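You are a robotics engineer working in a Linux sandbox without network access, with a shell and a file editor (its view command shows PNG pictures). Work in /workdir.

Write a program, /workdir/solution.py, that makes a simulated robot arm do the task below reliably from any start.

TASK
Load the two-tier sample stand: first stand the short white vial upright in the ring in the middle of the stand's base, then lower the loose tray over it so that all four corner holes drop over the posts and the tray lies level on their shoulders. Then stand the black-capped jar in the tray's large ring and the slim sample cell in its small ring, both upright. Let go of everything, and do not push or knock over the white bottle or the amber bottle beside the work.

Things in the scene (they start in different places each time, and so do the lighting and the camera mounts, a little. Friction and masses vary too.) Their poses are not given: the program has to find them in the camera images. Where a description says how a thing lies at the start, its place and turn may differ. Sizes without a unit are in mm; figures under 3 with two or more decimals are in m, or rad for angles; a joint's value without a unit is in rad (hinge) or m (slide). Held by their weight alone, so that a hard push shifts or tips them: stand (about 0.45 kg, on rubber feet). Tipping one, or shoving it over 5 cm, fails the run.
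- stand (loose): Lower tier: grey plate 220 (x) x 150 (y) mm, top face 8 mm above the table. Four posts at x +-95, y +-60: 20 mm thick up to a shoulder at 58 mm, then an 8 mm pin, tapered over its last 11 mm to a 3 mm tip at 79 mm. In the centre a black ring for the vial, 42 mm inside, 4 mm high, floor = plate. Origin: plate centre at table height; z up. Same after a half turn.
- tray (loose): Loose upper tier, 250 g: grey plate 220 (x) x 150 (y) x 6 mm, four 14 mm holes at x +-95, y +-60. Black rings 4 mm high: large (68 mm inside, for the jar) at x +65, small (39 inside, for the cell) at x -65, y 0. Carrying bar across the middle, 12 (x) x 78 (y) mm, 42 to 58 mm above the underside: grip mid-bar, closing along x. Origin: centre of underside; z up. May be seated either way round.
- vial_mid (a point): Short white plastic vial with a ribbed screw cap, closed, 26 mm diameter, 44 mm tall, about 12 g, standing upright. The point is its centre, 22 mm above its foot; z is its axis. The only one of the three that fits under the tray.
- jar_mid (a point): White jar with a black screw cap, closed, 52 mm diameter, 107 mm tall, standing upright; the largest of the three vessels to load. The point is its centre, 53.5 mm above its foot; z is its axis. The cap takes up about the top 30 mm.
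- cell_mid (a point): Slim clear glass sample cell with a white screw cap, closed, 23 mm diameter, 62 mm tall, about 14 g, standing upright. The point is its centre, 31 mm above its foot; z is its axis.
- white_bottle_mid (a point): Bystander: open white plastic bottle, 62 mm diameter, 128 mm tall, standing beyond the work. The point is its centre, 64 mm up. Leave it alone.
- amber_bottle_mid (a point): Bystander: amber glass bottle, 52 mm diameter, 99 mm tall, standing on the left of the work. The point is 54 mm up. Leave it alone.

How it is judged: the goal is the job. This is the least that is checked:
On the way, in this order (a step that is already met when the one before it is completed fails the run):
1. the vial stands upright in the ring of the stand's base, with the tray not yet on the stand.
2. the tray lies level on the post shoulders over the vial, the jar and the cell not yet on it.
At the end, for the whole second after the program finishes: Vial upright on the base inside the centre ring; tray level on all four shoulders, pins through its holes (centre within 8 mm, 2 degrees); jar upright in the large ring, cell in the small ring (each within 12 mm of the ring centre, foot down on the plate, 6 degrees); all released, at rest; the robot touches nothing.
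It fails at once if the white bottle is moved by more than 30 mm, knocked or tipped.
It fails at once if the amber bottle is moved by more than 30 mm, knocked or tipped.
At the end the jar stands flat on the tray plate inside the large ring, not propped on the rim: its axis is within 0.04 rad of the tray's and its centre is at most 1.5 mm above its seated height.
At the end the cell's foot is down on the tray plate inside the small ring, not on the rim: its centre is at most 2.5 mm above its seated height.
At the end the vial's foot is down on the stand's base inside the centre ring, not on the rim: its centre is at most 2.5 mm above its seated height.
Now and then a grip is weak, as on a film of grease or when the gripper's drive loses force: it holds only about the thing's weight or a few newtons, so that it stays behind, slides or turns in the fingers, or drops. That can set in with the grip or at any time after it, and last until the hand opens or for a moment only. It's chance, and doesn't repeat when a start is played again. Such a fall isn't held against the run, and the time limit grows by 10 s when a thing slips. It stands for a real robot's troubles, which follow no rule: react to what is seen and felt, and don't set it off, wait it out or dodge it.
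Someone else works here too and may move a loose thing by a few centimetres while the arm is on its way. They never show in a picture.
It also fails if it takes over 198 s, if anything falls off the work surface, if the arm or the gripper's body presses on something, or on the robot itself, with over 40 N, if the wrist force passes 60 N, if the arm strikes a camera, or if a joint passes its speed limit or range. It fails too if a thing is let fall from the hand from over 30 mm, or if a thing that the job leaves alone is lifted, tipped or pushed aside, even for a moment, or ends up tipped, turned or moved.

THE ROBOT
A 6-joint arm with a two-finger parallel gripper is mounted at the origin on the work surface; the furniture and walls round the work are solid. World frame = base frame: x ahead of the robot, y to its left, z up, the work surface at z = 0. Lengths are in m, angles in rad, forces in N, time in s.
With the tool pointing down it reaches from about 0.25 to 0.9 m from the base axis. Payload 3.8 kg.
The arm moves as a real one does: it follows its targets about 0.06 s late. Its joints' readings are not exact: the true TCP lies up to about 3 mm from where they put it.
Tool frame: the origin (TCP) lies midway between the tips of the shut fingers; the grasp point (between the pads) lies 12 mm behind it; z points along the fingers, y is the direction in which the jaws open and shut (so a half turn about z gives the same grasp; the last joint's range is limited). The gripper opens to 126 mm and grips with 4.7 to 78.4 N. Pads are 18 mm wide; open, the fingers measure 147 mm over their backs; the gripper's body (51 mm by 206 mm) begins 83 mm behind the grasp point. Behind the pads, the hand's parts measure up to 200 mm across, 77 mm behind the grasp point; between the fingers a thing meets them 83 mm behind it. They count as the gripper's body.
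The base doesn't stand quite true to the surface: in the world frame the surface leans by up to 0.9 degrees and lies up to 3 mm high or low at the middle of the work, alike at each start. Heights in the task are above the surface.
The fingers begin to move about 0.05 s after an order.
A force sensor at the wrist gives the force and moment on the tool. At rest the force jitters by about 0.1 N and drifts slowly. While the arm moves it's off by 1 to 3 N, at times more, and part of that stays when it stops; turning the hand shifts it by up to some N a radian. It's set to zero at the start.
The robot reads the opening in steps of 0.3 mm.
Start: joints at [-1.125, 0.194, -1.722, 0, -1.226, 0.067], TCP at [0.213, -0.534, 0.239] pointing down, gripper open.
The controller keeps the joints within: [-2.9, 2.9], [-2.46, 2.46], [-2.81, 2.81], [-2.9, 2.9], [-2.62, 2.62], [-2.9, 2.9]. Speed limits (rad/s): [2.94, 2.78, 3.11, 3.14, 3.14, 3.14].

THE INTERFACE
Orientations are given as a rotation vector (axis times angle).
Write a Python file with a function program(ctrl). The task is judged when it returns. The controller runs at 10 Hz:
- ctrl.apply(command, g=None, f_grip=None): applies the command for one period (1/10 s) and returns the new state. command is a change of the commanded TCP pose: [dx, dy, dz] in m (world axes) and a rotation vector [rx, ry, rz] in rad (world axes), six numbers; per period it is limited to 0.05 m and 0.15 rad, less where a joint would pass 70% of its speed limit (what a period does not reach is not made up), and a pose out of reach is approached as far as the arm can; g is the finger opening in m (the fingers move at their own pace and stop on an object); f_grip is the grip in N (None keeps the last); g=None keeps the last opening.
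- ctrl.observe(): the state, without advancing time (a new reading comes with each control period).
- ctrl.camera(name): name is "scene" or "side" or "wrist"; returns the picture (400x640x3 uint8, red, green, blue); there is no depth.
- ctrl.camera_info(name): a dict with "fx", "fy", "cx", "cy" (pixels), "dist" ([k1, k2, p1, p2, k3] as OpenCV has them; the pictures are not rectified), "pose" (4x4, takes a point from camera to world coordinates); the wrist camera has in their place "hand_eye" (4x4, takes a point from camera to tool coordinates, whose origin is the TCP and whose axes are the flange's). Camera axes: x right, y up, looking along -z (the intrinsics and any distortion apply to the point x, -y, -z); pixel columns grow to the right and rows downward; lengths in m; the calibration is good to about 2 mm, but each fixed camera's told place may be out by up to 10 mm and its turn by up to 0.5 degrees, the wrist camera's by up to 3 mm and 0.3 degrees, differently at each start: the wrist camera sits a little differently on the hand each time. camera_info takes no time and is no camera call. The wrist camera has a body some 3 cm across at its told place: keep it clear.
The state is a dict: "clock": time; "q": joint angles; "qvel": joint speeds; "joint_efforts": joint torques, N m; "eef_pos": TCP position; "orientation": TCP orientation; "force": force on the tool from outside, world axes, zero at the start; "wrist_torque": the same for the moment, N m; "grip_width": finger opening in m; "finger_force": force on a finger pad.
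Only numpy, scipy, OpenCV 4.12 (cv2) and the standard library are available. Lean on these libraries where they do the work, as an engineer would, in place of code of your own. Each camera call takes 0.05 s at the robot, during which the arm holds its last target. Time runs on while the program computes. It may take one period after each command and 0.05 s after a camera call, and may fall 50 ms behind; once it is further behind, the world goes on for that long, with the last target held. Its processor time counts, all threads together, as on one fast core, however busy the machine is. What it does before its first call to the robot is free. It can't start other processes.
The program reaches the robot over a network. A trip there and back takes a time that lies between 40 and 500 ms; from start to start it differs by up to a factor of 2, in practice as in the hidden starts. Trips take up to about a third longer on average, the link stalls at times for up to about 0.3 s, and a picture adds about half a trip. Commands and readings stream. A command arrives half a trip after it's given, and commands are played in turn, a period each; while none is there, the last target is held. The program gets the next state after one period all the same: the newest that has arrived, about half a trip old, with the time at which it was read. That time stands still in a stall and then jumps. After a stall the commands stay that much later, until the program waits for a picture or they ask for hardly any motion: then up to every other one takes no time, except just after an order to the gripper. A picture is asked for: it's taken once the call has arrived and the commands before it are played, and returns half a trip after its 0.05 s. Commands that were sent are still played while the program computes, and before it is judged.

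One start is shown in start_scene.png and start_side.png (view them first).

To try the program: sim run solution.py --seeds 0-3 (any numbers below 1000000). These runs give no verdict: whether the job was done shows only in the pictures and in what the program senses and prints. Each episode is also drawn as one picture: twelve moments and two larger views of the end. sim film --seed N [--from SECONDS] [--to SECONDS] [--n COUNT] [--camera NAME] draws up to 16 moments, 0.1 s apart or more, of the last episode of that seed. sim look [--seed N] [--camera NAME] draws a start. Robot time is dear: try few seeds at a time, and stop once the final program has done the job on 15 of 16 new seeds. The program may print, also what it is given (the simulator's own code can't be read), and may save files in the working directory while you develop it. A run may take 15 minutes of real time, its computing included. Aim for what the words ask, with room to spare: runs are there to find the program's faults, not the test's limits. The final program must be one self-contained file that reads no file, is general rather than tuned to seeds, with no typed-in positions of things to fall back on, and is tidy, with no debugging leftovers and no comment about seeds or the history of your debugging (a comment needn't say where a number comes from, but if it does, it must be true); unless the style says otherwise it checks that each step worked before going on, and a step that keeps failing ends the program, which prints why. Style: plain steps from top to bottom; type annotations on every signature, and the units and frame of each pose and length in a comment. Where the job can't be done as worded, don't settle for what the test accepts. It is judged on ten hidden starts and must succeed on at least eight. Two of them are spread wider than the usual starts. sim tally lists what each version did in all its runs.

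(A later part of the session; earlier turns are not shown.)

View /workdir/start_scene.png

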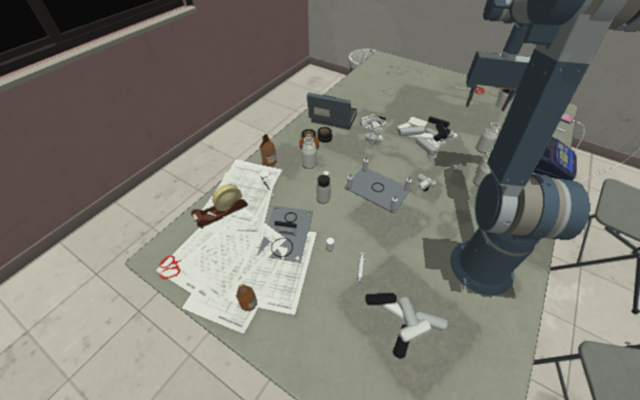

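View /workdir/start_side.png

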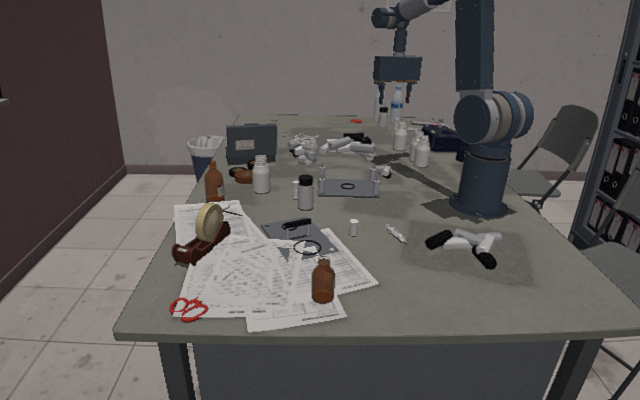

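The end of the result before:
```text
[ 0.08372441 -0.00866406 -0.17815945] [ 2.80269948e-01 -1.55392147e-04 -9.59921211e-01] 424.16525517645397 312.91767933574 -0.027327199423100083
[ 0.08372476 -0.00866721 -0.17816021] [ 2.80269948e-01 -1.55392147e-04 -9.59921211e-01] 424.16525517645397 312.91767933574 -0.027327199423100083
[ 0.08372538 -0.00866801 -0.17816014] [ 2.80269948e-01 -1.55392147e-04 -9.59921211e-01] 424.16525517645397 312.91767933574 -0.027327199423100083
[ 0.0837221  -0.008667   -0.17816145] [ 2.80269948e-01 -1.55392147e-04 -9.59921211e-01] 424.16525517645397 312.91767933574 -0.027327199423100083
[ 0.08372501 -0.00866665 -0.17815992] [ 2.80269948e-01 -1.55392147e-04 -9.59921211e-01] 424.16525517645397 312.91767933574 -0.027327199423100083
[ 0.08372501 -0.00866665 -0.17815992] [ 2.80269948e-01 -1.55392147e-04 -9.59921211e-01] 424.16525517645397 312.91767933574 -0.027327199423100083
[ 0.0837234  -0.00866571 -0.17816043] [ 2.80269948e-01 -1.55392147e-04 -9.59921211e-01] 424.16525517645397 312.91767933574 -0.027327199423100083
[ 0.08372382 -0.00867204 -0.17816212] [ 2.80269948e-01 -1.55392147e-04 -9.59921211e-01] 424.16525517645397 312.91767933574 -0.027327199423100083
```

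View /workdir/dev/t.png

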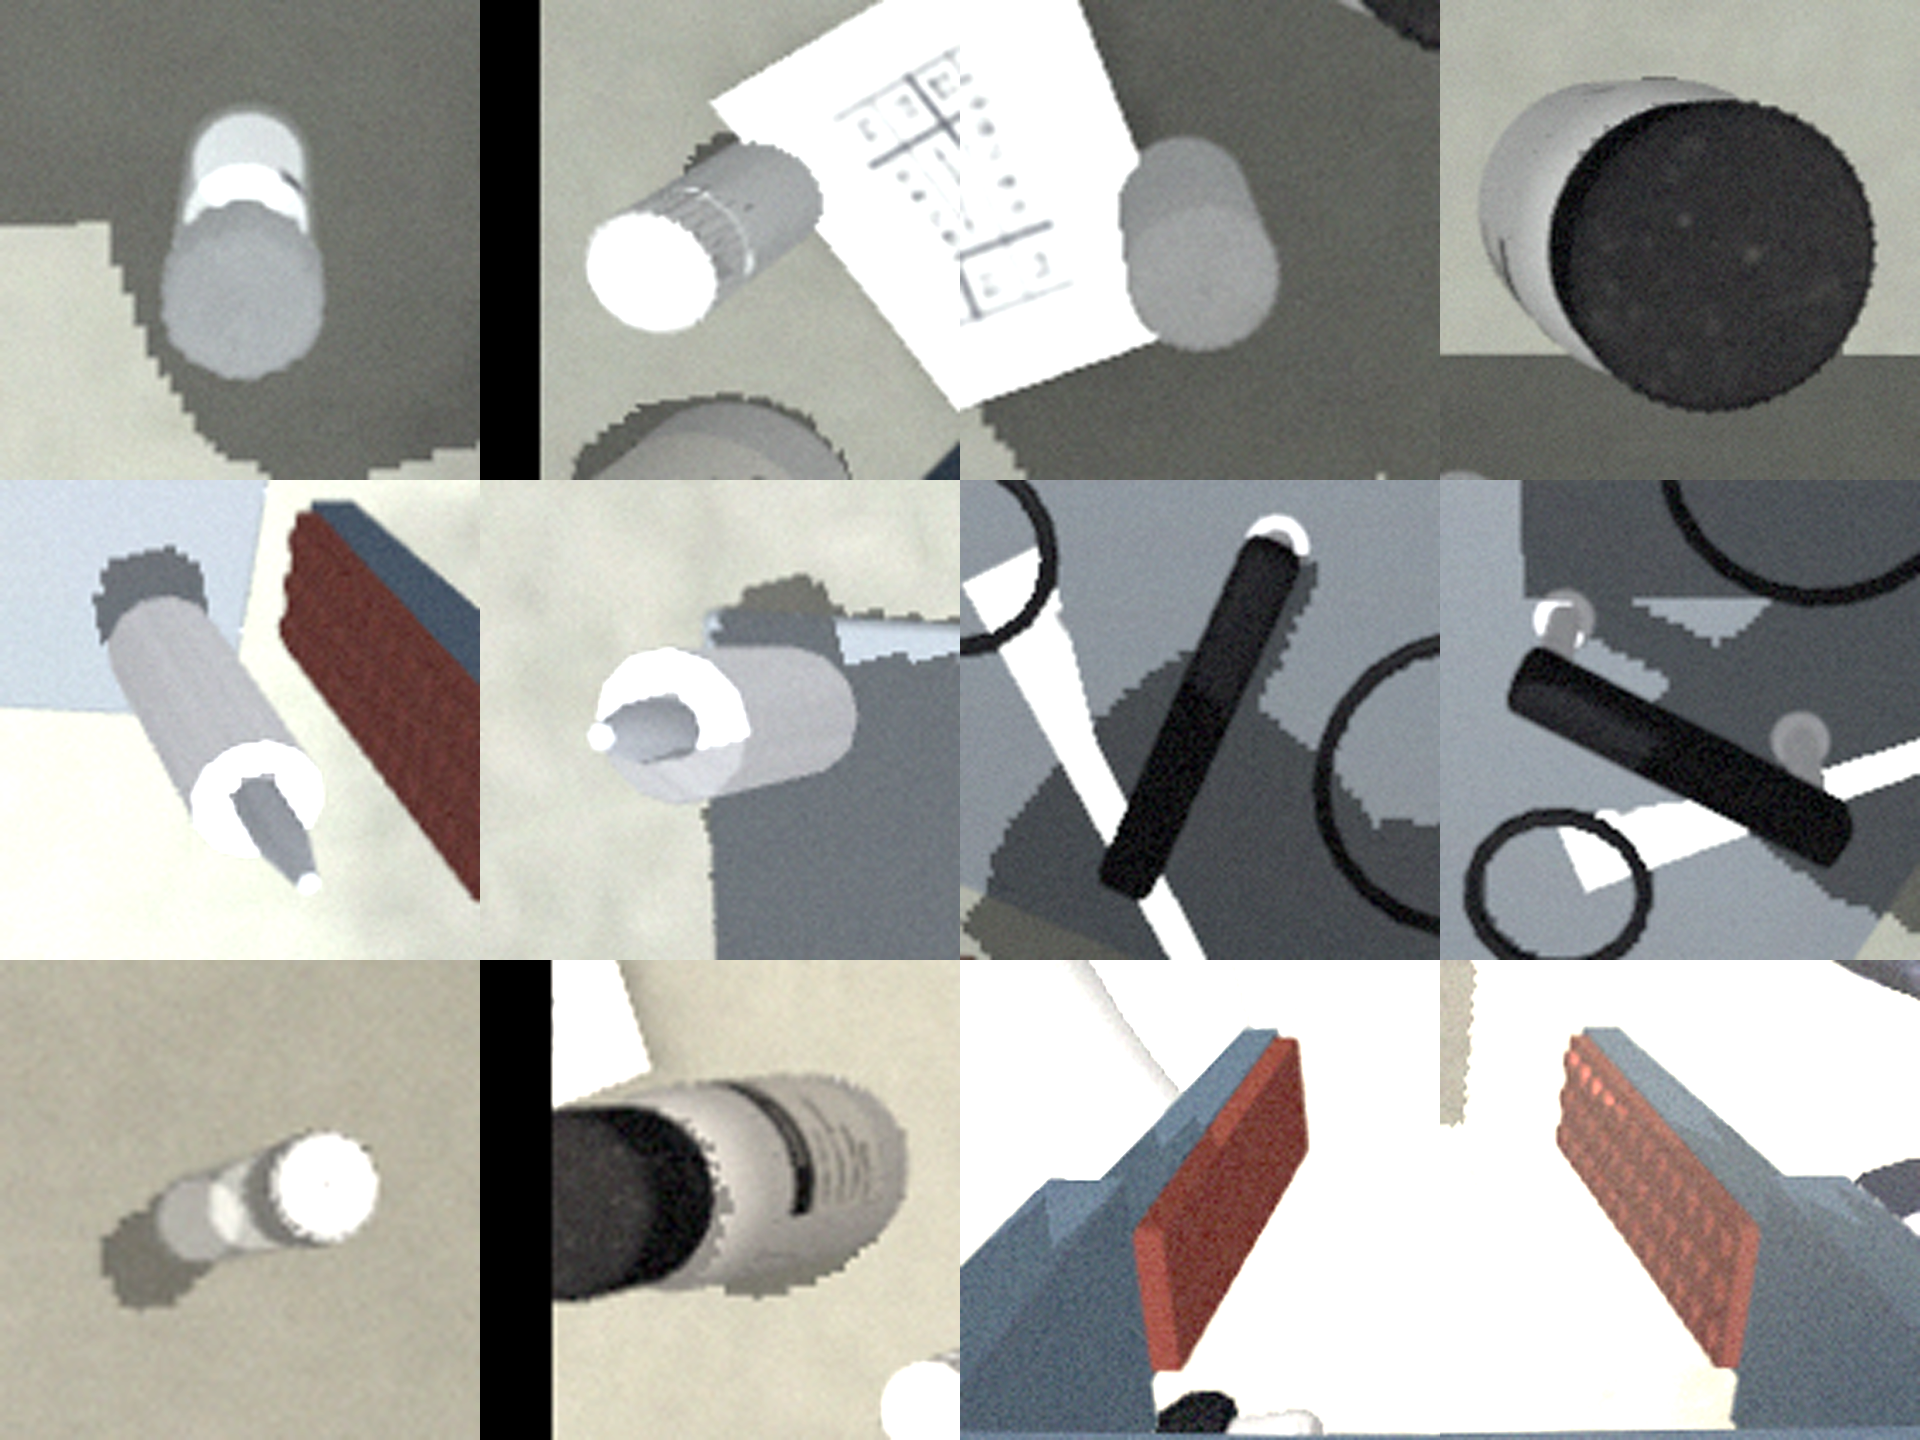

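```bash
cd /workdir/dev; cat > vis.py <<'E'
from __future__ import annotations
from dataclasses import dataclass, field
import cv2, numpy as np
from scipy.optimize import least_squares
from scipy.spatial.transform import Rotation
Array=np.ndarray
MM=1e-3
def pose_of(position, rotvec=(0,0,0)):
    p=np.eye(4); p[:3,:3]=Rotation.from_rotvec(rotvec).as_matrix(); p[:3,3]=position; return p
def transform(pose,points): return np.asarray(points)@pose[:3,:3].T+pose[:3,3]
def yaw_of(p): return float(np.arctan2(p[1,0],p[0,0]))

@dataclass(frozen=True)
class Shape:
    name:str
    cylinders:tuple=()
    rings:tuple=()
    holes:tuple=()
    edges:tuple=()
CORNERS=[(x,y) for x in (-.095,.095) for y in (-.06,.06)]
def loop(c): return tuple(zip(c,c[1:]+c[:1]))
def plate(z): return loop([(-.11,-.075,z),(.11,-.075,z),(.11,.075,z),(-.11,.075,z)])
STAND=Shape('stand',cylinders=tuple((x,y,r,a,b) for x,y in CORNERS for r,a,b in ((.01,.008,.058),(.004,.058,.068))),rings=((0,.021,.008),),edges=plate(.008))
TRAY=Shape('tray',rings=((.065,.034,.006),(-.065,.0195,.006)),holes=tuple((x,y,.007,.006) for x,y in CORNERS),edges=plate(.006))
VIAL=Shape('vial',cylinders=((0,0,.013,0,.044),))
CELL=Shape('cell',cylinders=((0,0,.011,0,.048),(0,0,.0115,.048,.062)))
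JAR=Shape('jar',cylinders=((0,0,.026,0,.075),(0,0,.024,.085,.107)))
RW,RH=.003,.004

def outline(shape,eye,step=.003):
    parts=[]
    def circle(x,y,r,z,shade=0,tag=''):
        a=np.linspace(0,2*np.pi,int(max(12,2*np.pi*r/step)),endpoint=False); c,s=np.cos(a),np.sin(a)
        facing=c*(eye[0]-x)+s*(eye[1]-y)>r
        if shade: z=z+RH*(facing==(shade<0))
        parts.append((np.c_[x+r*c,y+r*s,z+0*c],np.c_[-s,c,0*c],np.full(len(a),shade),tag))
    def line(a,b,tag=''):
        a,b=np.array(a),np.array(b); L=np.linalg.norm(b-a); n=max(2,int(L/step/1.5))
        parts.append((a+np.outer((np.arange(n)+.5)/n,b-a),np.tile((b-a)/L,(n,1)),np.zeros(n),tag))
    for i,(x,y,r,z0,z1) in enumerate(shape.cylinders):
        circle(x,y,r,z0,tag=f'c{r}lo'); circle(x,y,r,z1,tag=f'c{r}hi')
        d=np.hypot(eye[0]-x,eye[1]-y)
        if d>1.5*r:
            for s in (-1,1):
                a=np.arctan2(eye[1]-y,eye[0]-x)+s*np.arccos(r/d); u,v=x+r*np.cos(a),y+r*np.sin(a)
                line(*((u,v,z0),(u,v,z1))[::-s],tag=f'c{r}side')
    for x,r,z in shape.rings:
        circle(x,0,r,z,-1,f'r{r}in'); circle(x,0,r+RW,z,1,f'r{r}out')
    for x,y,r,z in shape.holes: circle(x,y,r,z,tag='hole')
    for a,b in shape.edges: line(a,b,'edge')
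    P,T,S=(np.concatenate([p[i] for p in parts]) for i in range(3))
    tag=np.concatenate([[p[3]]*len(p[0]) for p in parts])
    k=~hidden(P,eye,shape.cylinders)
    return P[k],T[k],S[k],tag[k]

def hidden(P,eye,cyl,margin=-.0002):
    out=np.zeros(len(P),bool); D=eye-P
    dz=np.where(np.abs(D[:,2])<1e-9,1e-9,D[:,2])
    for x,y,r,z0,z1 in cyl:
        ta,tb=(z0-margin-P[:,2])/dz,(z1+margin-P[:,2])/dz
        lo,hi=np.maximum(np.minimum(ta,tb),0),np.maximum(ta,tb)
        o=P[:,:2]-(x,y)
        t=np.clip(-(o*D[:,:2]).sum(1)/(D[:,:2]**2).sum(1),lo,hi)
        out|=(hi>lo)&(np.linalg.norm(o+t[:,None]*D[:,:2],axis=1)<r+margin)
    return out

@dataclass
class View:
    image:Array
    K:Array
    pose:Array
    free:Array
    rgb:Array=None
    def project(self,P):
        c=(np.asarray(P)-self.pose[:3,3])@self.pose[:3,:3]@self.K.T
        return c[...,:2]/np.maximum(c[...,2:],1e-3)
    def sees(self,px): return sample(self.free,px)>250
def sample(im,px):
    px=px.astype(np.float32); sh=px.shape[:-1]
    m=px.reshape(len(px),-1,2)
    return cv2.remap(im,m,None,cv2.INTER_LINEAR).reshape(sh+im.shape[2:])
FLIP=np.diag([1.,-1,-1,1])
def make_view(rgb,info,tool,he,width):
    K=np.array([[info['fx'],0,info['cx']],[0,info['fy'],info['cy']],[0,0,1]])
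    u=cv2.undistort(rgb,K,np.asarray(info['dist']))
    im=np.log(cv2.GaussianBlur(u.astype(np.float32),(0,0),.8)+25)
    free=np.zeros(rgb.shape[:2],np.uint8); free[4:-4,4:-4]=255
    v=View(im,K,he,free,u)
    h=width/2
    boxes=[((-.03,.028),(-.1,.1),(-.12,-.088))]
    for s in(-1,1):
        boxes+=[((-.0105,.0105),(s*(h-.001),s*(h+.012)),(-.052,.001)),((-.016,.016),(s*(h+.001),s*(h+.03)),(-.09,-.045))]
    for b in boxes:
        c=np.array(np.meshgrid(*b)).reshape(3,-1).T
        cv2.fillConvexPoly(free,cv2.convexHull(v.project(c).astype(np.int32)),0)
    v.pose=tool@he
    return v

def contour(shape,pose,view):
    eye=transform(np.linalg.inv(pose),view.pose[:3,3])
    P,T,S,tag=outline(shape,eye)
    px=view.project(transform(pose,P)); t=view.project(transform(pose,P+1e-3*T))-px
    L=np.linalg.norm(t,axis=1,keepdims=True)
    n=np.c_[-t[:,1],t[:,0]]/np.maximum(L,1e-9)
    k=view.sees(px)
    return P[k],px[k],n[k],S[k],tag[k]

def find_edges(view,px,n,S,reach):
    o=np.arange(-reach-1,reach+1.01,.5)
    t=np.c_[n[:,1],-n[:,0]]
    pts=px[:,None]+o[None,:,None]*n[:,None]
    a,b,c=(sample(view.image,pts+k*t[:,None]) for k in (-1,0,1))
    prof=(a+b+c)/3
    g=prof[:,2:]-prof[:,:-2]; gt=(c-a)[:,1:-1]/2
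    m=np.sqrt((g**2).mean(2))-np.sqrt((gt**2).mean(2))*.7
    m=np.where((S[:,None]*g.sum(2)>=0)&view.sees(pts[:,1:-1]),m,0)
    l,mid,r=m[:,:-2],m[:,1:-1],m[:,2:]; o=o[2:-2]
    sc=np.where((mid>=l)&(mid>r)&(mid>.008),mid/(mid+.03),0)*np.exp(-.5*(o/(.7*reach))**2)
    j=sc.argmax(1); i=np.arange(len(j))
    l,mid,r=l[i,j],mid[i,j],r[i,j]
    off=o[j]+.25*(l-r)/np.minimum(l-2*mid+r,-1e-9)
    w=np.where(sc[i,j]>0,mid/(np.abs(mid)+.03),0)
    return np.where(w>0,off,0),w

def nudge(pose,d):
    out=pose.copy(); out[:3,:3]=Rotation.from_rotvec(d[3:]).as_matrix()@pose[:3,:3]; out[:3,3]+=d[:3]; return out

def fit(shape,start,views,sigma,reaches=(6,4,2,2)):
    sigma=np.asarray(sigma); x=np.zeros(6)
    for reach in reaches:
        pose=nudge(start,x*sigma); M=[]
        for v in views:
            P,px,n,S,_=contour(shape,pose,v)
            if len(P)<8: continue
            off,w=find_edges(v,px,n,S,reach); M.append((v,P,n,(px*n).sum(1)+off,w))
        if not M: return start,0.
        c=reach/4
        def res(x):
            p=nudge(start,x*sigma)
            r=np.concatenate([np.sqrt(w)*c*np.arctan(((v.project(transform(p,P))*n).sum(1)-d)/c) for v,P,n,d,w in M])
            return np.r_[r,x]
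        x=least_squares(res,x,method='lm',max_nfev=40,xtol=1e-3,ftol=1e-3).x
    pose=nudge(start,x*sigma)
    sup=np.concatenate([w*np.exp(-.5*(((v.project(transform(pose,P))*n).sum(1)-d)/.8)**2) for v,P,n,d,w in M])
    return pose,float(sup.mean())
E
cat > util.py <<'E'
from vis import *
import pickle
def load(s,he=None):
    r=pickle.load(open(f'sv_{s}.pkl','rb')); out={}
    for i,(n,im,st,info) in enumerate(r):
        if n=='wrist':
            tool=pose_of(st['eef_pos'],st['orientation'])
            v=make_view(im,info,tool,info['hand_eye']@FLIP if he is None else he,st['grip_width']); v.tool=tool; v.he=np.linalg.inv(tool)@v.pose; out[i]=v
    return out
def draw(v,things,k=2):
    im=cv2.convertScaleAbs(v.rgb[...,::-1],alpha=1.4); im[v.free==0]=im[v.free==0]//2+np.uint8([60,0,60]); im=cv2.resize(im,None,fx=k,fy=k,interpolation=cv2.INTER_CUBIC)
    for sh,p in things:
        for q in contour(sh,p,v)[1]: cv2.circle(im,tuple(np.int32(((q+.5)*k-.5)*16)),12,(0,0,255),-1,cv2.LINE_AA,4)
    return im
def ray(v,px,z):
    d=v.pose[:3,:3]@np.linalg.inv(v.K)@[*px,1]; o=v.pose[:3,3]; return o+d*(z-o[2])/d[2]
def show(p): return np.round(p[:3,3]*1000,2),np.round(np.degrees(Rotation.from_matrix(p[:3,:3]).as_euler('xyz')),2), np.round(np.degrees(p[:2,2]),2)
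E
cat > t1.py <<'E'
from util import *
import time
V=load(0)
a,b=ray(V[8],(340,203),.01),ray(V[8],(187,135),.01); T=pose_of([*((a+b)/2)[:2],0],[0,0,np.arctan2(*(a-b)[1::-1])])
a,b=ray(V[23],(137,102),.058),ray(V[23],(464,325),.058); S=pose_of([*((a+b)/2)[:2],0],[0,0,np.arctan2(*(b-a)[1::-1])+np.arctan2(60,95)])
sg=[.02,.02,.01,.03,.03,.1]
ims=[]
for sh,p0,idx in ((TRAY,T,(5,6,7,8,9,10,11,12)),(STAND,S,(3,4,18,19,20,21,22,23))):
    for i in idx:
        t=time.time(); p,q=fit(sh,p0,[V[i]],sg,(12,8,6,4,2,2)); print(sh.name,i,*show(p),round(q,2),round(time.time()-t,3))
        if i in (7,8,21,23): ims.append(draw(V[i],[(sh,p)],k=1.5))
cv2.imwrite('t.png',np.vstack([np.hstack(ims[:2]),np.hstack(ims[2:])]))
E
python3 t1.py
```

View /workdir/dev/t.png

```text
tray 5 [475.08 435.78   7.89] [  0.77   0.47 -29.39] [ 0.03 -0.9 ] 0.8 0.022
tray 6 [474.62 437.41   6.35] [  0.86   0.46 -29.34] [-0.02 -0.98] 0.76 0.026
tray 7 [474.34 437.36   6.83] [  1.11   0.24 -29.38] [-0.34 -1.09] 0.76 0.028
tray 8 [475.82 434.5    5.95] [  0.66   0.46 -29.42] [ 0.08 -0.8 ] 0.73 0.043
tray 9 [477.33 435.62   5.78] [  0.72   0.15 -29.37] [-0.22 -0.7 ] 0.72 0.04
tray 10 [474.93 434.95   6.37] [  0.65   0.24 -29.43] [-0.11 -0.69] 0.74 0.038
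tray 11 [475.13 438.63   5.48] [  1.01   0.11 -29.4 ] [-0.4  -0.93] 0.75 0.038
tray 12 [475.5  434.66   8.35] [  0.58   0.57 -29.4 ] [ 0.21 -0.78] 0.81 0.028
stand 3 [ 555.9  -207.84   -0.82] [-9.800e-01 -1.000e-01  1.632e+02] [-0.19 -0.97] 0.62 0.056
stand 4 [ 555.02 -209.07   -1.33] [-8.9000e-01  7.0000e-02  1.6305e+02] [-0.33 -0.83] 0.58 0.05
stand 18 [ 556.02 -208.54   -0.97] [ -0.88   0.3  163.21] [-0.54 -0.76] 0.6 0.056
stand 19 [ 557.62 -210.45   -1.78] [-8.4000e-01 -8.0000e-02  1.6317e+02] [-0.17 -0.82] 0.59 0.055
stand 20 [ 556.04 -208.51   -1.45] [-1.030e+00  1.600e-01  1.632e+02] [-0.45 -0.94] 0.59 0.055
stand 21 [ 557.91 -206.78   -1.46] [ -0.33   0.33 163.2 ] [-0.41 -0.22] 0.62 0.055
stand 22 [ 559.46 -208.41   -1.46] [-2.2000e-01 -1.1000e-01  1.6316e+02] [ 0.04 -0.24] 0.61 0.05
stand 23 [ 558.06 -206.54   -2.29] [-2.7000e-01  1.6000e-01  1.6324e+02] [-0.23 -0.21] 0.57 0.052
```

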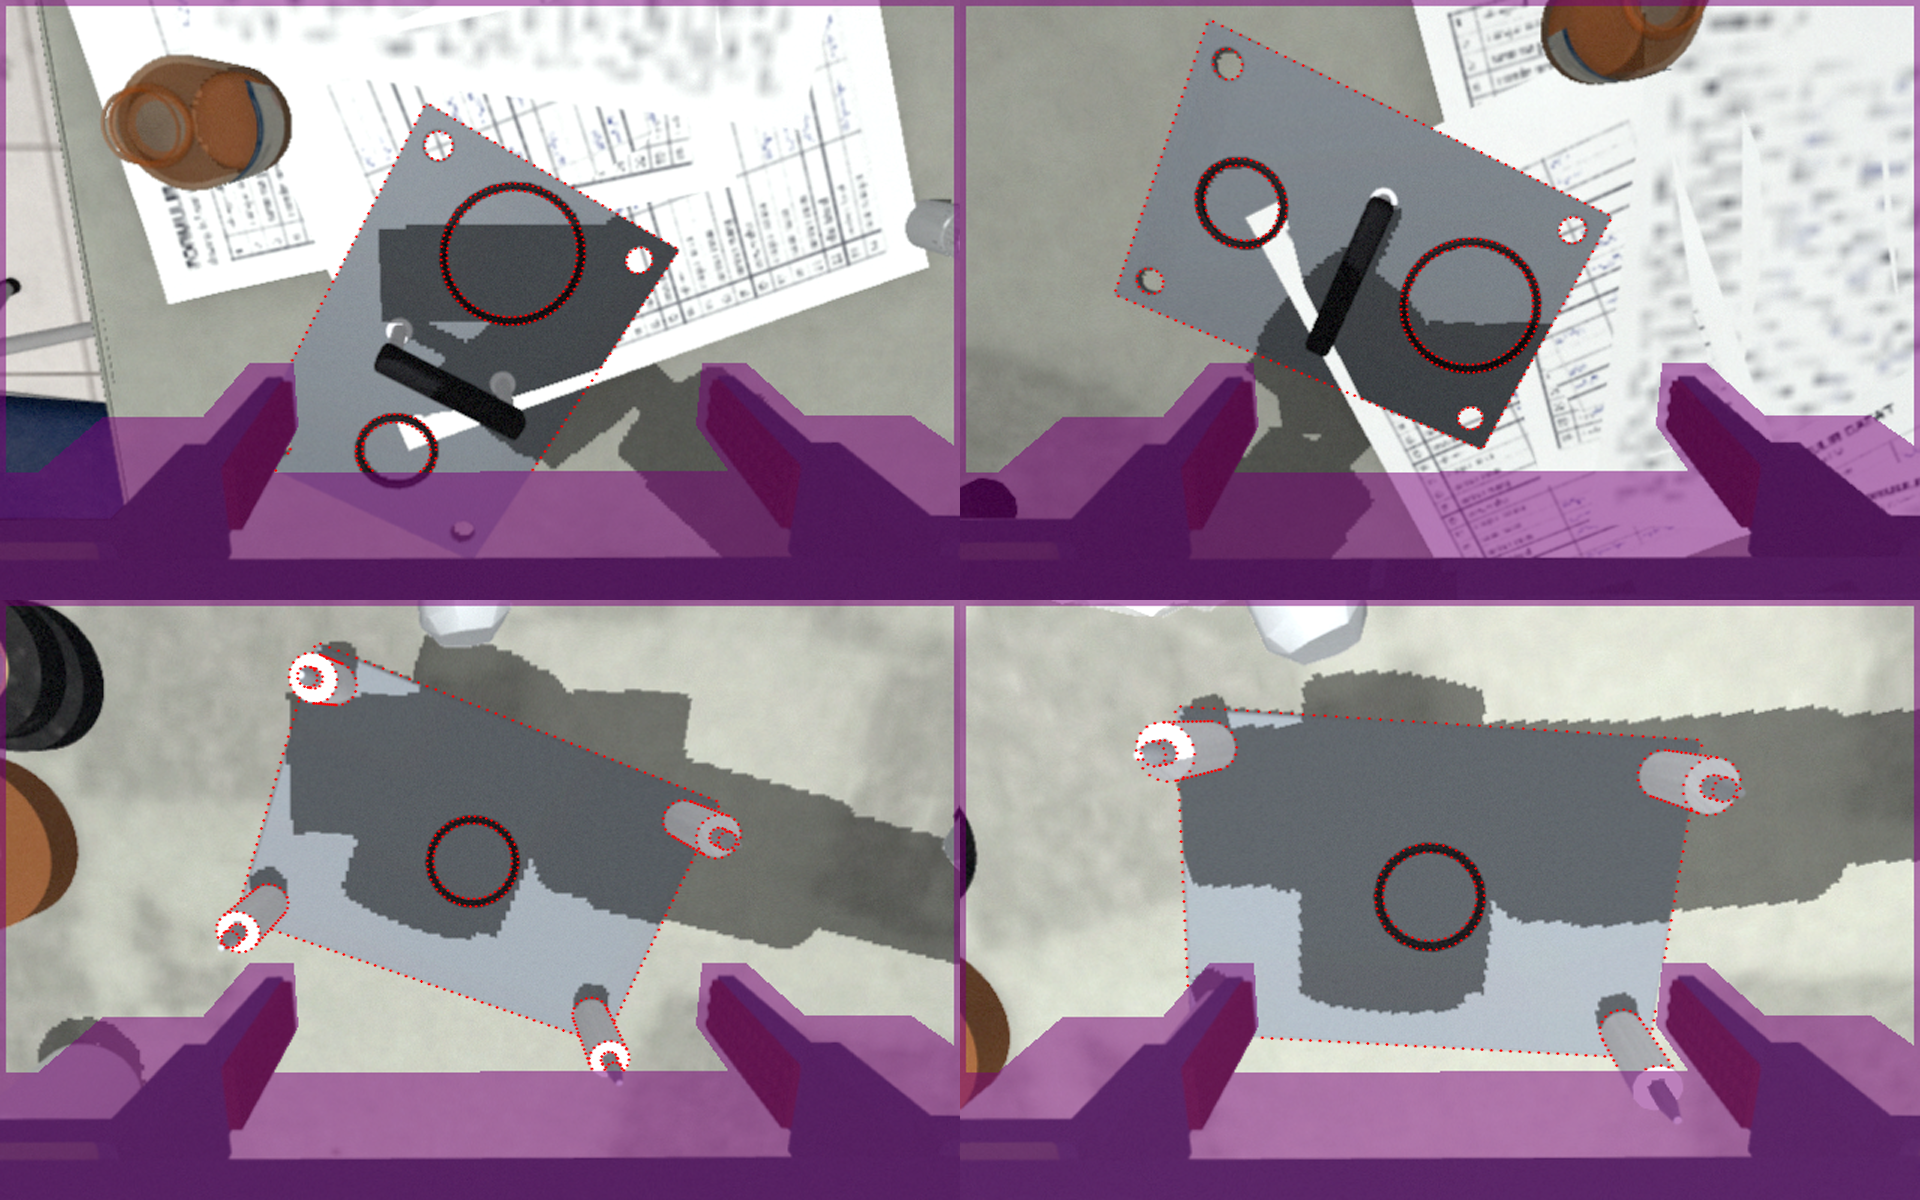

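```bash
cd /workdir/dev; cat > t2.py <<'E'
from util import *
V=load(0)
T=pose_of([.4755,.436,.006],[0,0,np.radians(-29.4)]); S=pose_of([.557,-.2085,-.001],[0,0,np.radians(163.2)])
sg=[.02,.02,.01,.03,.03,.1]
M=[]
for k,(sh,p0,idx) in enumerate(((TRAY,T,(7,8,9,10,11)),(STAND,S,(18,19,20,21,22,23)))):
    for i in idx:
        p,q=fit(sh,p0,[V[i]],sg); P,px,n,Sd,tag=contour(sh,p,V[i]); off,w=find_edges(V[i],px,n,Sd,2); M.append((k,V[i],P,n,(px*n).sum(1)+off,w))
        if i in(7,8,20,23): print({str(t):round(float(np.median(off[tag==t])),2) for t in set(tag)})
he=V[7].he; K0=V[7].K.copy()
for useK in (0,1):
    def res(x):
        out=[]
        K=K0.copy(); K[0,0]*=1+x[18]*useK;K[1,1]*=1+x[18]*useK; K[:2,2]+=x[19:21]*useK*400
        for k,v,P,n,d,w in M:
            u=View(None,K,v.tool@nudge(he,x[:6]),None)
            out.append(np.sqrt(w)*((u.project(transform(nudge((T,S)[k],x[6+6*k:12+6*k]),P))*n).sum(1)-d))
        return np.r_[np.concatenate(out),x[2]/.0003,x[5]/.0003,x[18:]/.01]
    r=least_squares(res,np.zeros(21),loss='cauchy',f_scale=.5,x_scale=.001); x=r.x
    print(r.cost,np.round(x[:3]*1000,2),np.round(np.degrees(x[3:6]),2),x[18],x[19:]*400,show(nudge(T,x[6:12])),show(nudge(S,x[12:18])))
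    if not useK: H=nudge(he,x[:6]); np.save('he0.npy',H)
V=load(0,H)
v=V[0]; v.pose=H
im=cv2.resize(cv2.convertScaleAbs(v.rgb[...,::-1],alpha=2.5),None,fx=6,fy=6,interpolation=cv2.INTER_CUBIC)
h=.1263/2
for s in(-1,1):
  for a in (h,h+.003):
    c=v.project([(.009,s*a,0),(-.009,s*a,0),(-.009,s*a,-.05),(.009,s*a,-.05)])
    cv2.polylines(im,[np.int32((c+.5)*6)],True,(0,255,0),1)
cv2.imwrite('t.png',np.hstack([im[1400:2300,500:1400],im[1400:2300,2700:3600]]))
for sh,px,i,idx in((VIAL,(341,196),12,(5,9,12,13,14,15,16,17)),(CELL,(302,200),14,(4,5,12,14,15,16)),(JAR,(398,114),12,(4,5,12,13,17))):
    h=sh.cylinders[-1][-1]; p=pose_of(ray(V[i],px,h+.003)-[0,0,h])
    p,q=fit(sh,p,[V[j] for j in idx],[.02,.02,.01,1e-3,1e-3,1e-3],(8,6,4,2,2)); print(sh.name,show(p),q)
    ims=[]
    for j in idx:
        P,px,n,Sd,tag=contour(sh,p,V[j])
        if len(P)<10: continue
        off,w=find_edges(V[j],px,n,Sd,4); d=np.linalg.norm(V[j].pose[:3,3]-p[:3,3])/.424
        print(j,{str(t):round(float(np.median(off[tag==t])*d),2) for t in sorted(set(tag))})
        c=np.int32(px.mean(0)*4); ims.append(cv2.copyMakeBorder(draw(V[j],[(sh,p)],4),300,300,300,300,0)[c[1]+100:c[1]+500,c[0]+100:c[0]+500])
    cv2.imwrite(sh.name+'.png',np.hstack((ims*2)[:5]))
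cv2.imwrite('t2.png',np.vstack([cv2.imread(n+'.png') for n in('vial','cell','jar')]))
E
python3 t2.py
```

View /workdir/dev/t.png

View /workdir/dev/t2.png

```text
{'r0.0195out': 0.13, 'r0.034out': 0.44, 'r0.0195in': 0.37, 'edge': -0.15, 'r0.034in': 0.3, 'hole': -0.1}
{'r0.0195out': 0.35, 'r0.034out': 0.39, 'r0.0195in': 0.24, 'edge': -0.08, 'r0.034in': 0.25, 'hole': 0.09}
{'edge': -0.11, 'c0.004side': 0.42, 'r0.021in': 0.14, 'c0.01side': 0.1, 'c0.01lo': -0.23, 'r0.021out': 0.37, 'c0.004lo': -0.55, 'c0.01hi': -0.33, 'c0.004hi': -0.11}
{'edge': -0.24, 'c0.004side': 0.11, 'r0.021in': 0.31, 'c0.01side': 0.1, 'c0.01lo': -0.72, 'r0.021out': 0.48, 'c0.004lo': -0.46, 'c0.01hi': -0.46, 'c0.004hi': 0.0}
320.24298773081546 [ 3.03 -0.83  0.02] [-0.16 -0.19  0.  ] 0.0 [0. 0.] (array([475.9 , 436.52,   6.17]), array([  0.54,   0.11, -29.4 ]), array([-0.17, -0.53])) (array([ 557.76, -208.64,   -1.27]), array([-5.600e-01,  5.000e-02,  1.632e+02]), array([-0.22, -0.52]))
317.78476774576313 [ 3.26 -1.01  0.02] [-0.06 -0.31  0.  ] 0.005849755392638315 [-0.95835506  1.31500164] (array([475.89, 436.5 ,   4.16]), array([  0.55,   0.15, -29.37]), array([-0.13, -0.55])) (array([ 557.77, -208.64,   -3.25]), array([-5.7000e-01,  6.0000e-02,  1.6322e+02]), array([-0.22, -0.53]))
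vial (array([548.15, 186.1 ,   2.46]), array([ 0., -0.,  0.]), array([-0., -0.])) 0.39641180236503126
5 {'c0.013hi': -1.54}
9 {'c0.013hi': -0.33, 'c0.013lo': 0.0, 'c0.013side': 0.78}
12 {'c0.013hi': -0.1, 'c0.013lo': -0.82, 'c0.013side': 0.66}
13 {'c0.013hi': -0.43, 'c0.013lo': -0.87, 'c0.013side': 0.56}
14 {'c0.013hi': -0.61, 'c0.013lo': -0.45, 'c0.013side': 0.33}
15 {'c0.013hi': -0.27, 'c0.013lo': -1.61, 'c0.013side': 0.68}
16 {'c0.013hi': -0.44, 'c0.013lo': -0.65, 'c0.013side': 0.92}
17 {'c0.013hi': -0.46, 'c0.013lo': -1.59, 'c0.013side': 0.86}
cell (array([416.6 , 115.93,  -5.76]), array([0.  , 0.01, 0.  ]), array([ 0.01, -0.  ])) 0.42735549938252404
4 {'c0.0115hi': -0.91, 'c0.0115lo': -1.22, 'c0.0115side': 1.36, 'c0.011lo': -2.09, 'c0.011side': 1.21}
5 {'c0.0115hi': -0.24, 'c0.0115lo': -0.47, 'c0.0115side': -0.08, 'c0.011lo': -1.28, 'c0.011side': 0.38}
12 {'c0.011lo': -0.94, 'c0.011side': 0.34}
14 {'c0.0115hi': -0.28, 'c0.0115lo': 0.25, 'c0.0115side': -0.21, 'c0.011lo': -0.83, 'c0.011side': 0.5}
15 {'c0.0115hi': -0.02, 'c0.0115lo': -0.24, 'c0.0115side': -0.33, 'c0.011lo': -1.56, 'c0.011side': 0.8}
16 {'c0.0115hi': -0.13, 'c0.0115lo': 0.44, 'c0.0115side': -0.07, 'c0.011lo': -0.48, 'c0.011side': 0.41}
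jar (array([621.01, 156.89,  -1.98]), array([ 0.01, -0.02, -0.  ]), array([-0.02, -0.01])) 0.3503731957698751
4 {'c0.024hi': -1.68, 'c0.024lo': -1.55, 'c0.024side': 1.65, 'c0.026hi': 0.0, 'c0.026lo': -0.98, 'c0.026side': -0.08}
5 {'c0.024hi': -1.21, 'c0.024lo': -3.23, 'c0.024side': 2.25, 'c0.026hi': 0.21, 'c0.026lo': -0.83, 'c0.026side': 0.6}
12 {'c0.024hi': -0.65, 'c0.024lo': 0.23, 'c0.024side': 1.17, 'c0.026hi': -0.33, 'c0.026lo': -0.26, 'c0.026side': -0.31}
13 {'c0.024hi': -0.32, 'c0.024lo': -0.42, 'c0.024side': 0.69, 'c0.026hi': 0.25, 'c0.026lo': 0.53, 'c0.026side': -0.62}
17 {'c0.024hi': -0.03, 'c0.024lo': -1.46, 'c0.024side': 0.86, 'c0.026hi': 0.0, 'c0.026lo': -1.48, 'c0.026side': 0.33}
```

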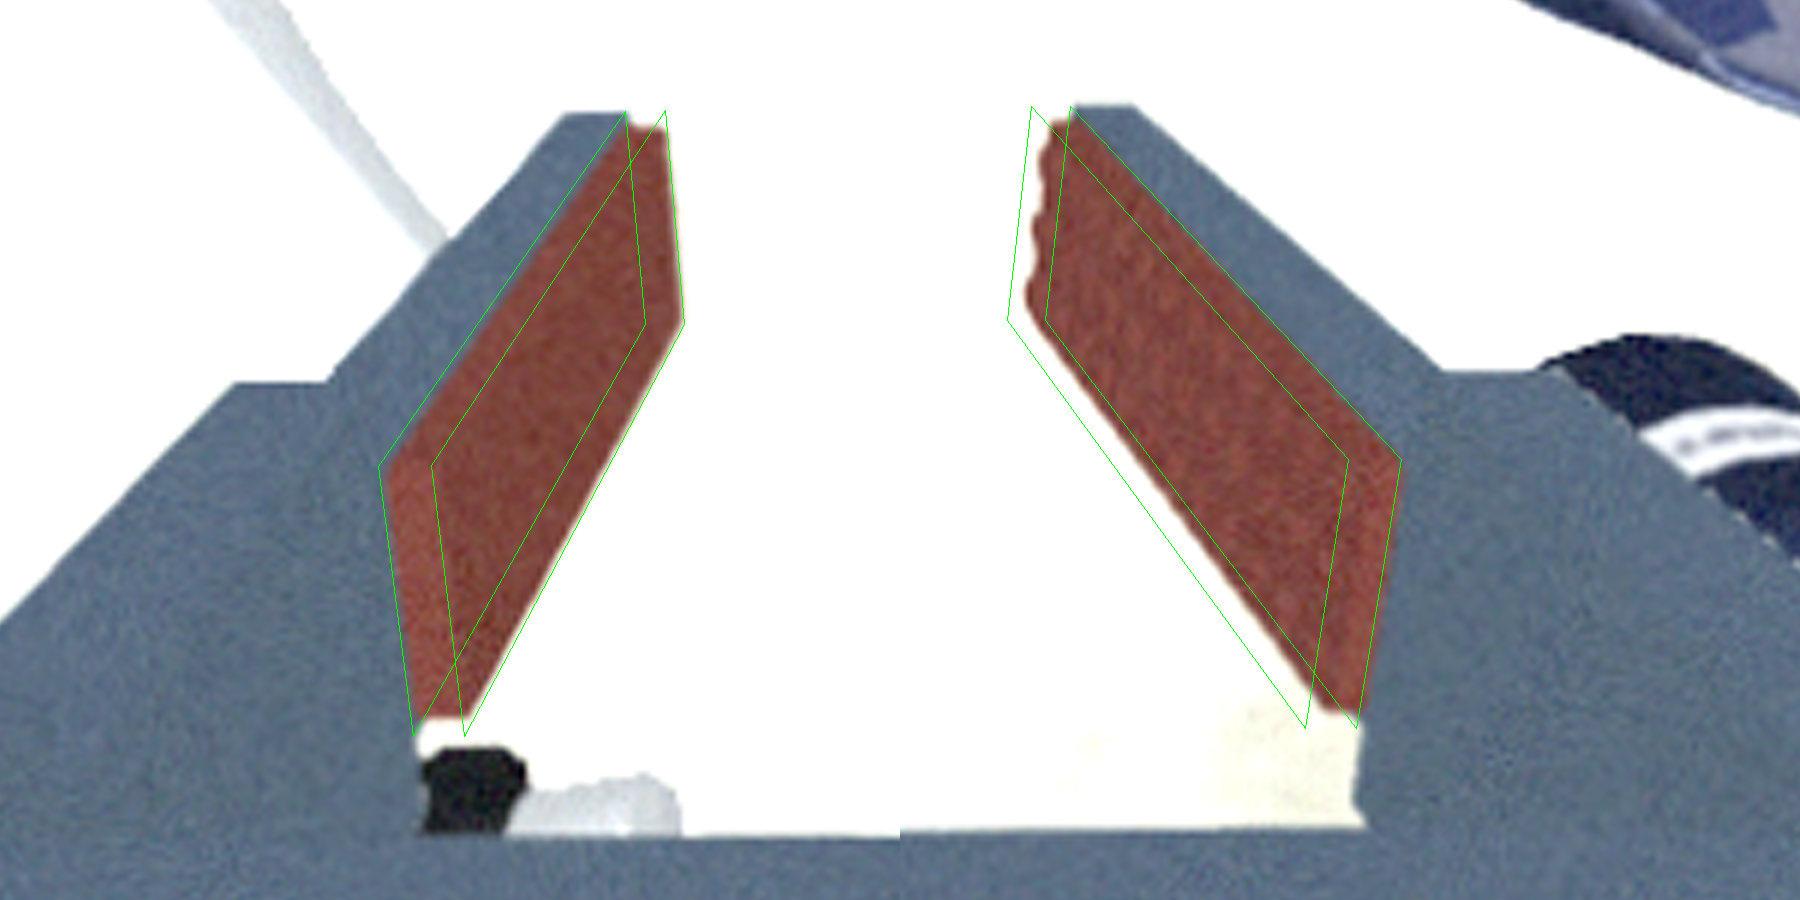

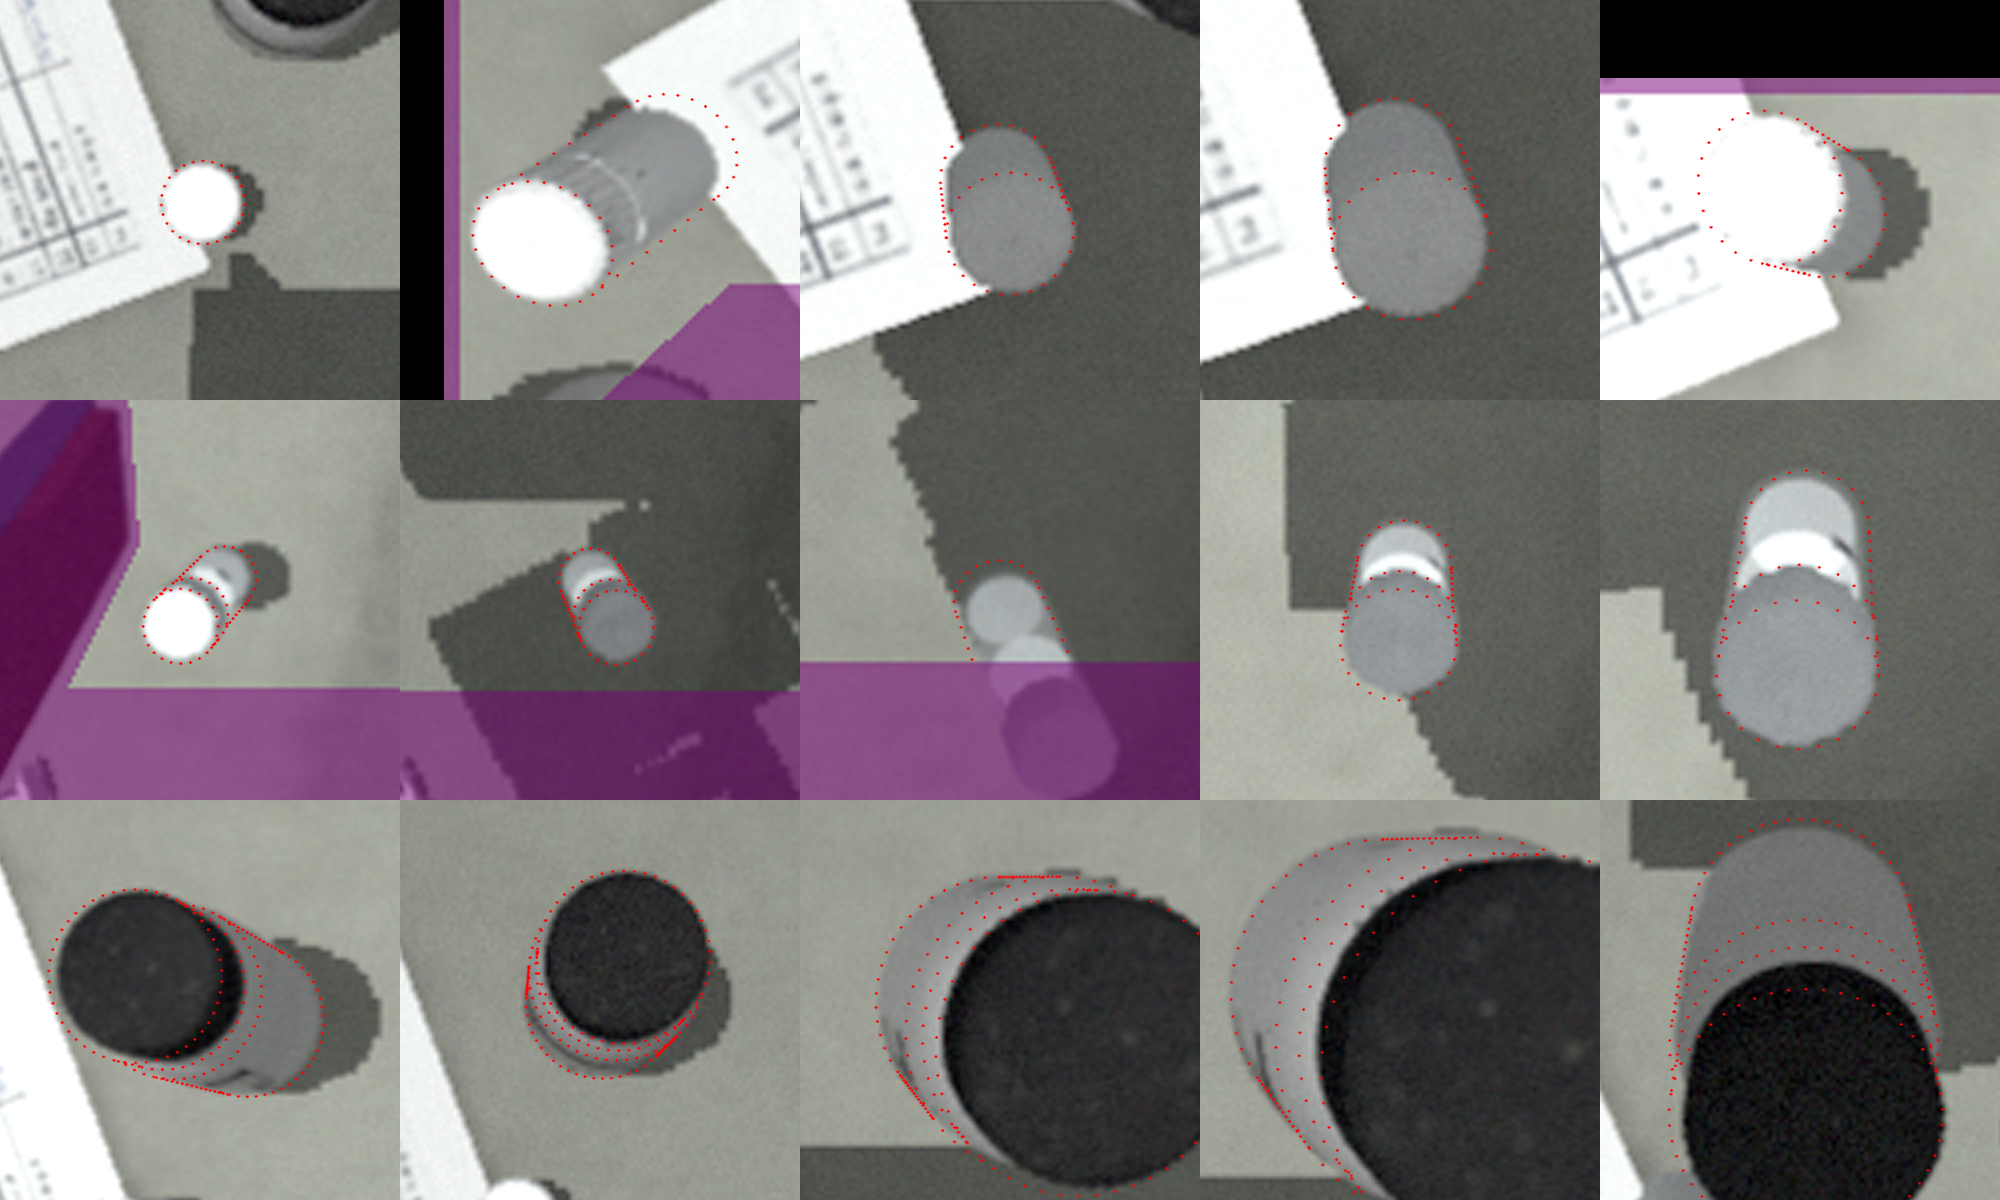

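```bash
cd /workdir/dev; cat > t3.py <<'E'
from util import *
V=load(0,np.load('he0.npy'))
def go(name,mk,x,p,idx):
    x=np.array(x,float)
    def f(x):
        return fit(Shape(name,cylinders=mk(x*1e-3)),p,[V[j] for j in idx],[.02,.02,1e-5,1e-4,1e-4,1e-4],(4,2,2))
    best=f(x)[1]
    for st in (1,.5,.25):
      for rep in range(2):
        for i in range(len(x)):
            for s in(-1,1):
                y=x.copy();y[i]+=s*st; q=f(y)[1]
                if q>best: best,x=q,y
    print(name,x,best,show(f(x)[0])[0])
go('vial',lambda x:((0,0,x[0],0,x[1]),(0,0,x[2],x[1],x[3])),[12,33,12.5,44],pose_of([.548,.186,.003]),(5,12,13,14,15,16,17))
go('cell',lambda x:((0,0,x[0],x[4],x[1]),(0,0,x[2],x[1],x[3])),[10,48,11.5,60,1],pose_of([.4145,.116,.002]),(4,5,14,15,16))
go('jar',lambda x:((0,0,x[0],x[5],x[1]),(0,0,x[2],x[4],x[3])),[26,75,23,107,90,1],pose_of([.621,.157,.003]),(4,5,12,13,17))
V=load(11); V6=load(6); V1=load(1)
def c(v,x,y,h=60): return cv2.resize(cv2.copyMakeBorder(v.rgb[...,::-1],99,99,99,99,0)[y-h+99:y+h+99,x-h+99:x+h+99],(480,480),interpolation=cv2.INTER_CUBIC)
r=pickle.load(open('sv_0.pkl','rb'))
class S: rgb=r[2][1]
cv2.imwrite('t.png',cv2.convertScaleAbs(np.hstack([c(V[4],330,50),c(V[3],240,50),c(S,300,220,40),c(S,250,195,30)]),alpha=1.5))
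E
python3 t3.py
```

View /workdir/dev/t.png

```text
vial [12.  36.5 12.5 42.5] 0.4866539838277929 [547.86 186.17   3.  ]
cell [10.   48.25 11.5  57.    0.5 ] 0.53735800930554 [418.78 116.19   2.  ]
jar [ 26.    71.5   22.75 103.5   87.     2.5 ] 0.48984776006007935 [621.6  156.06   3.  ]
```

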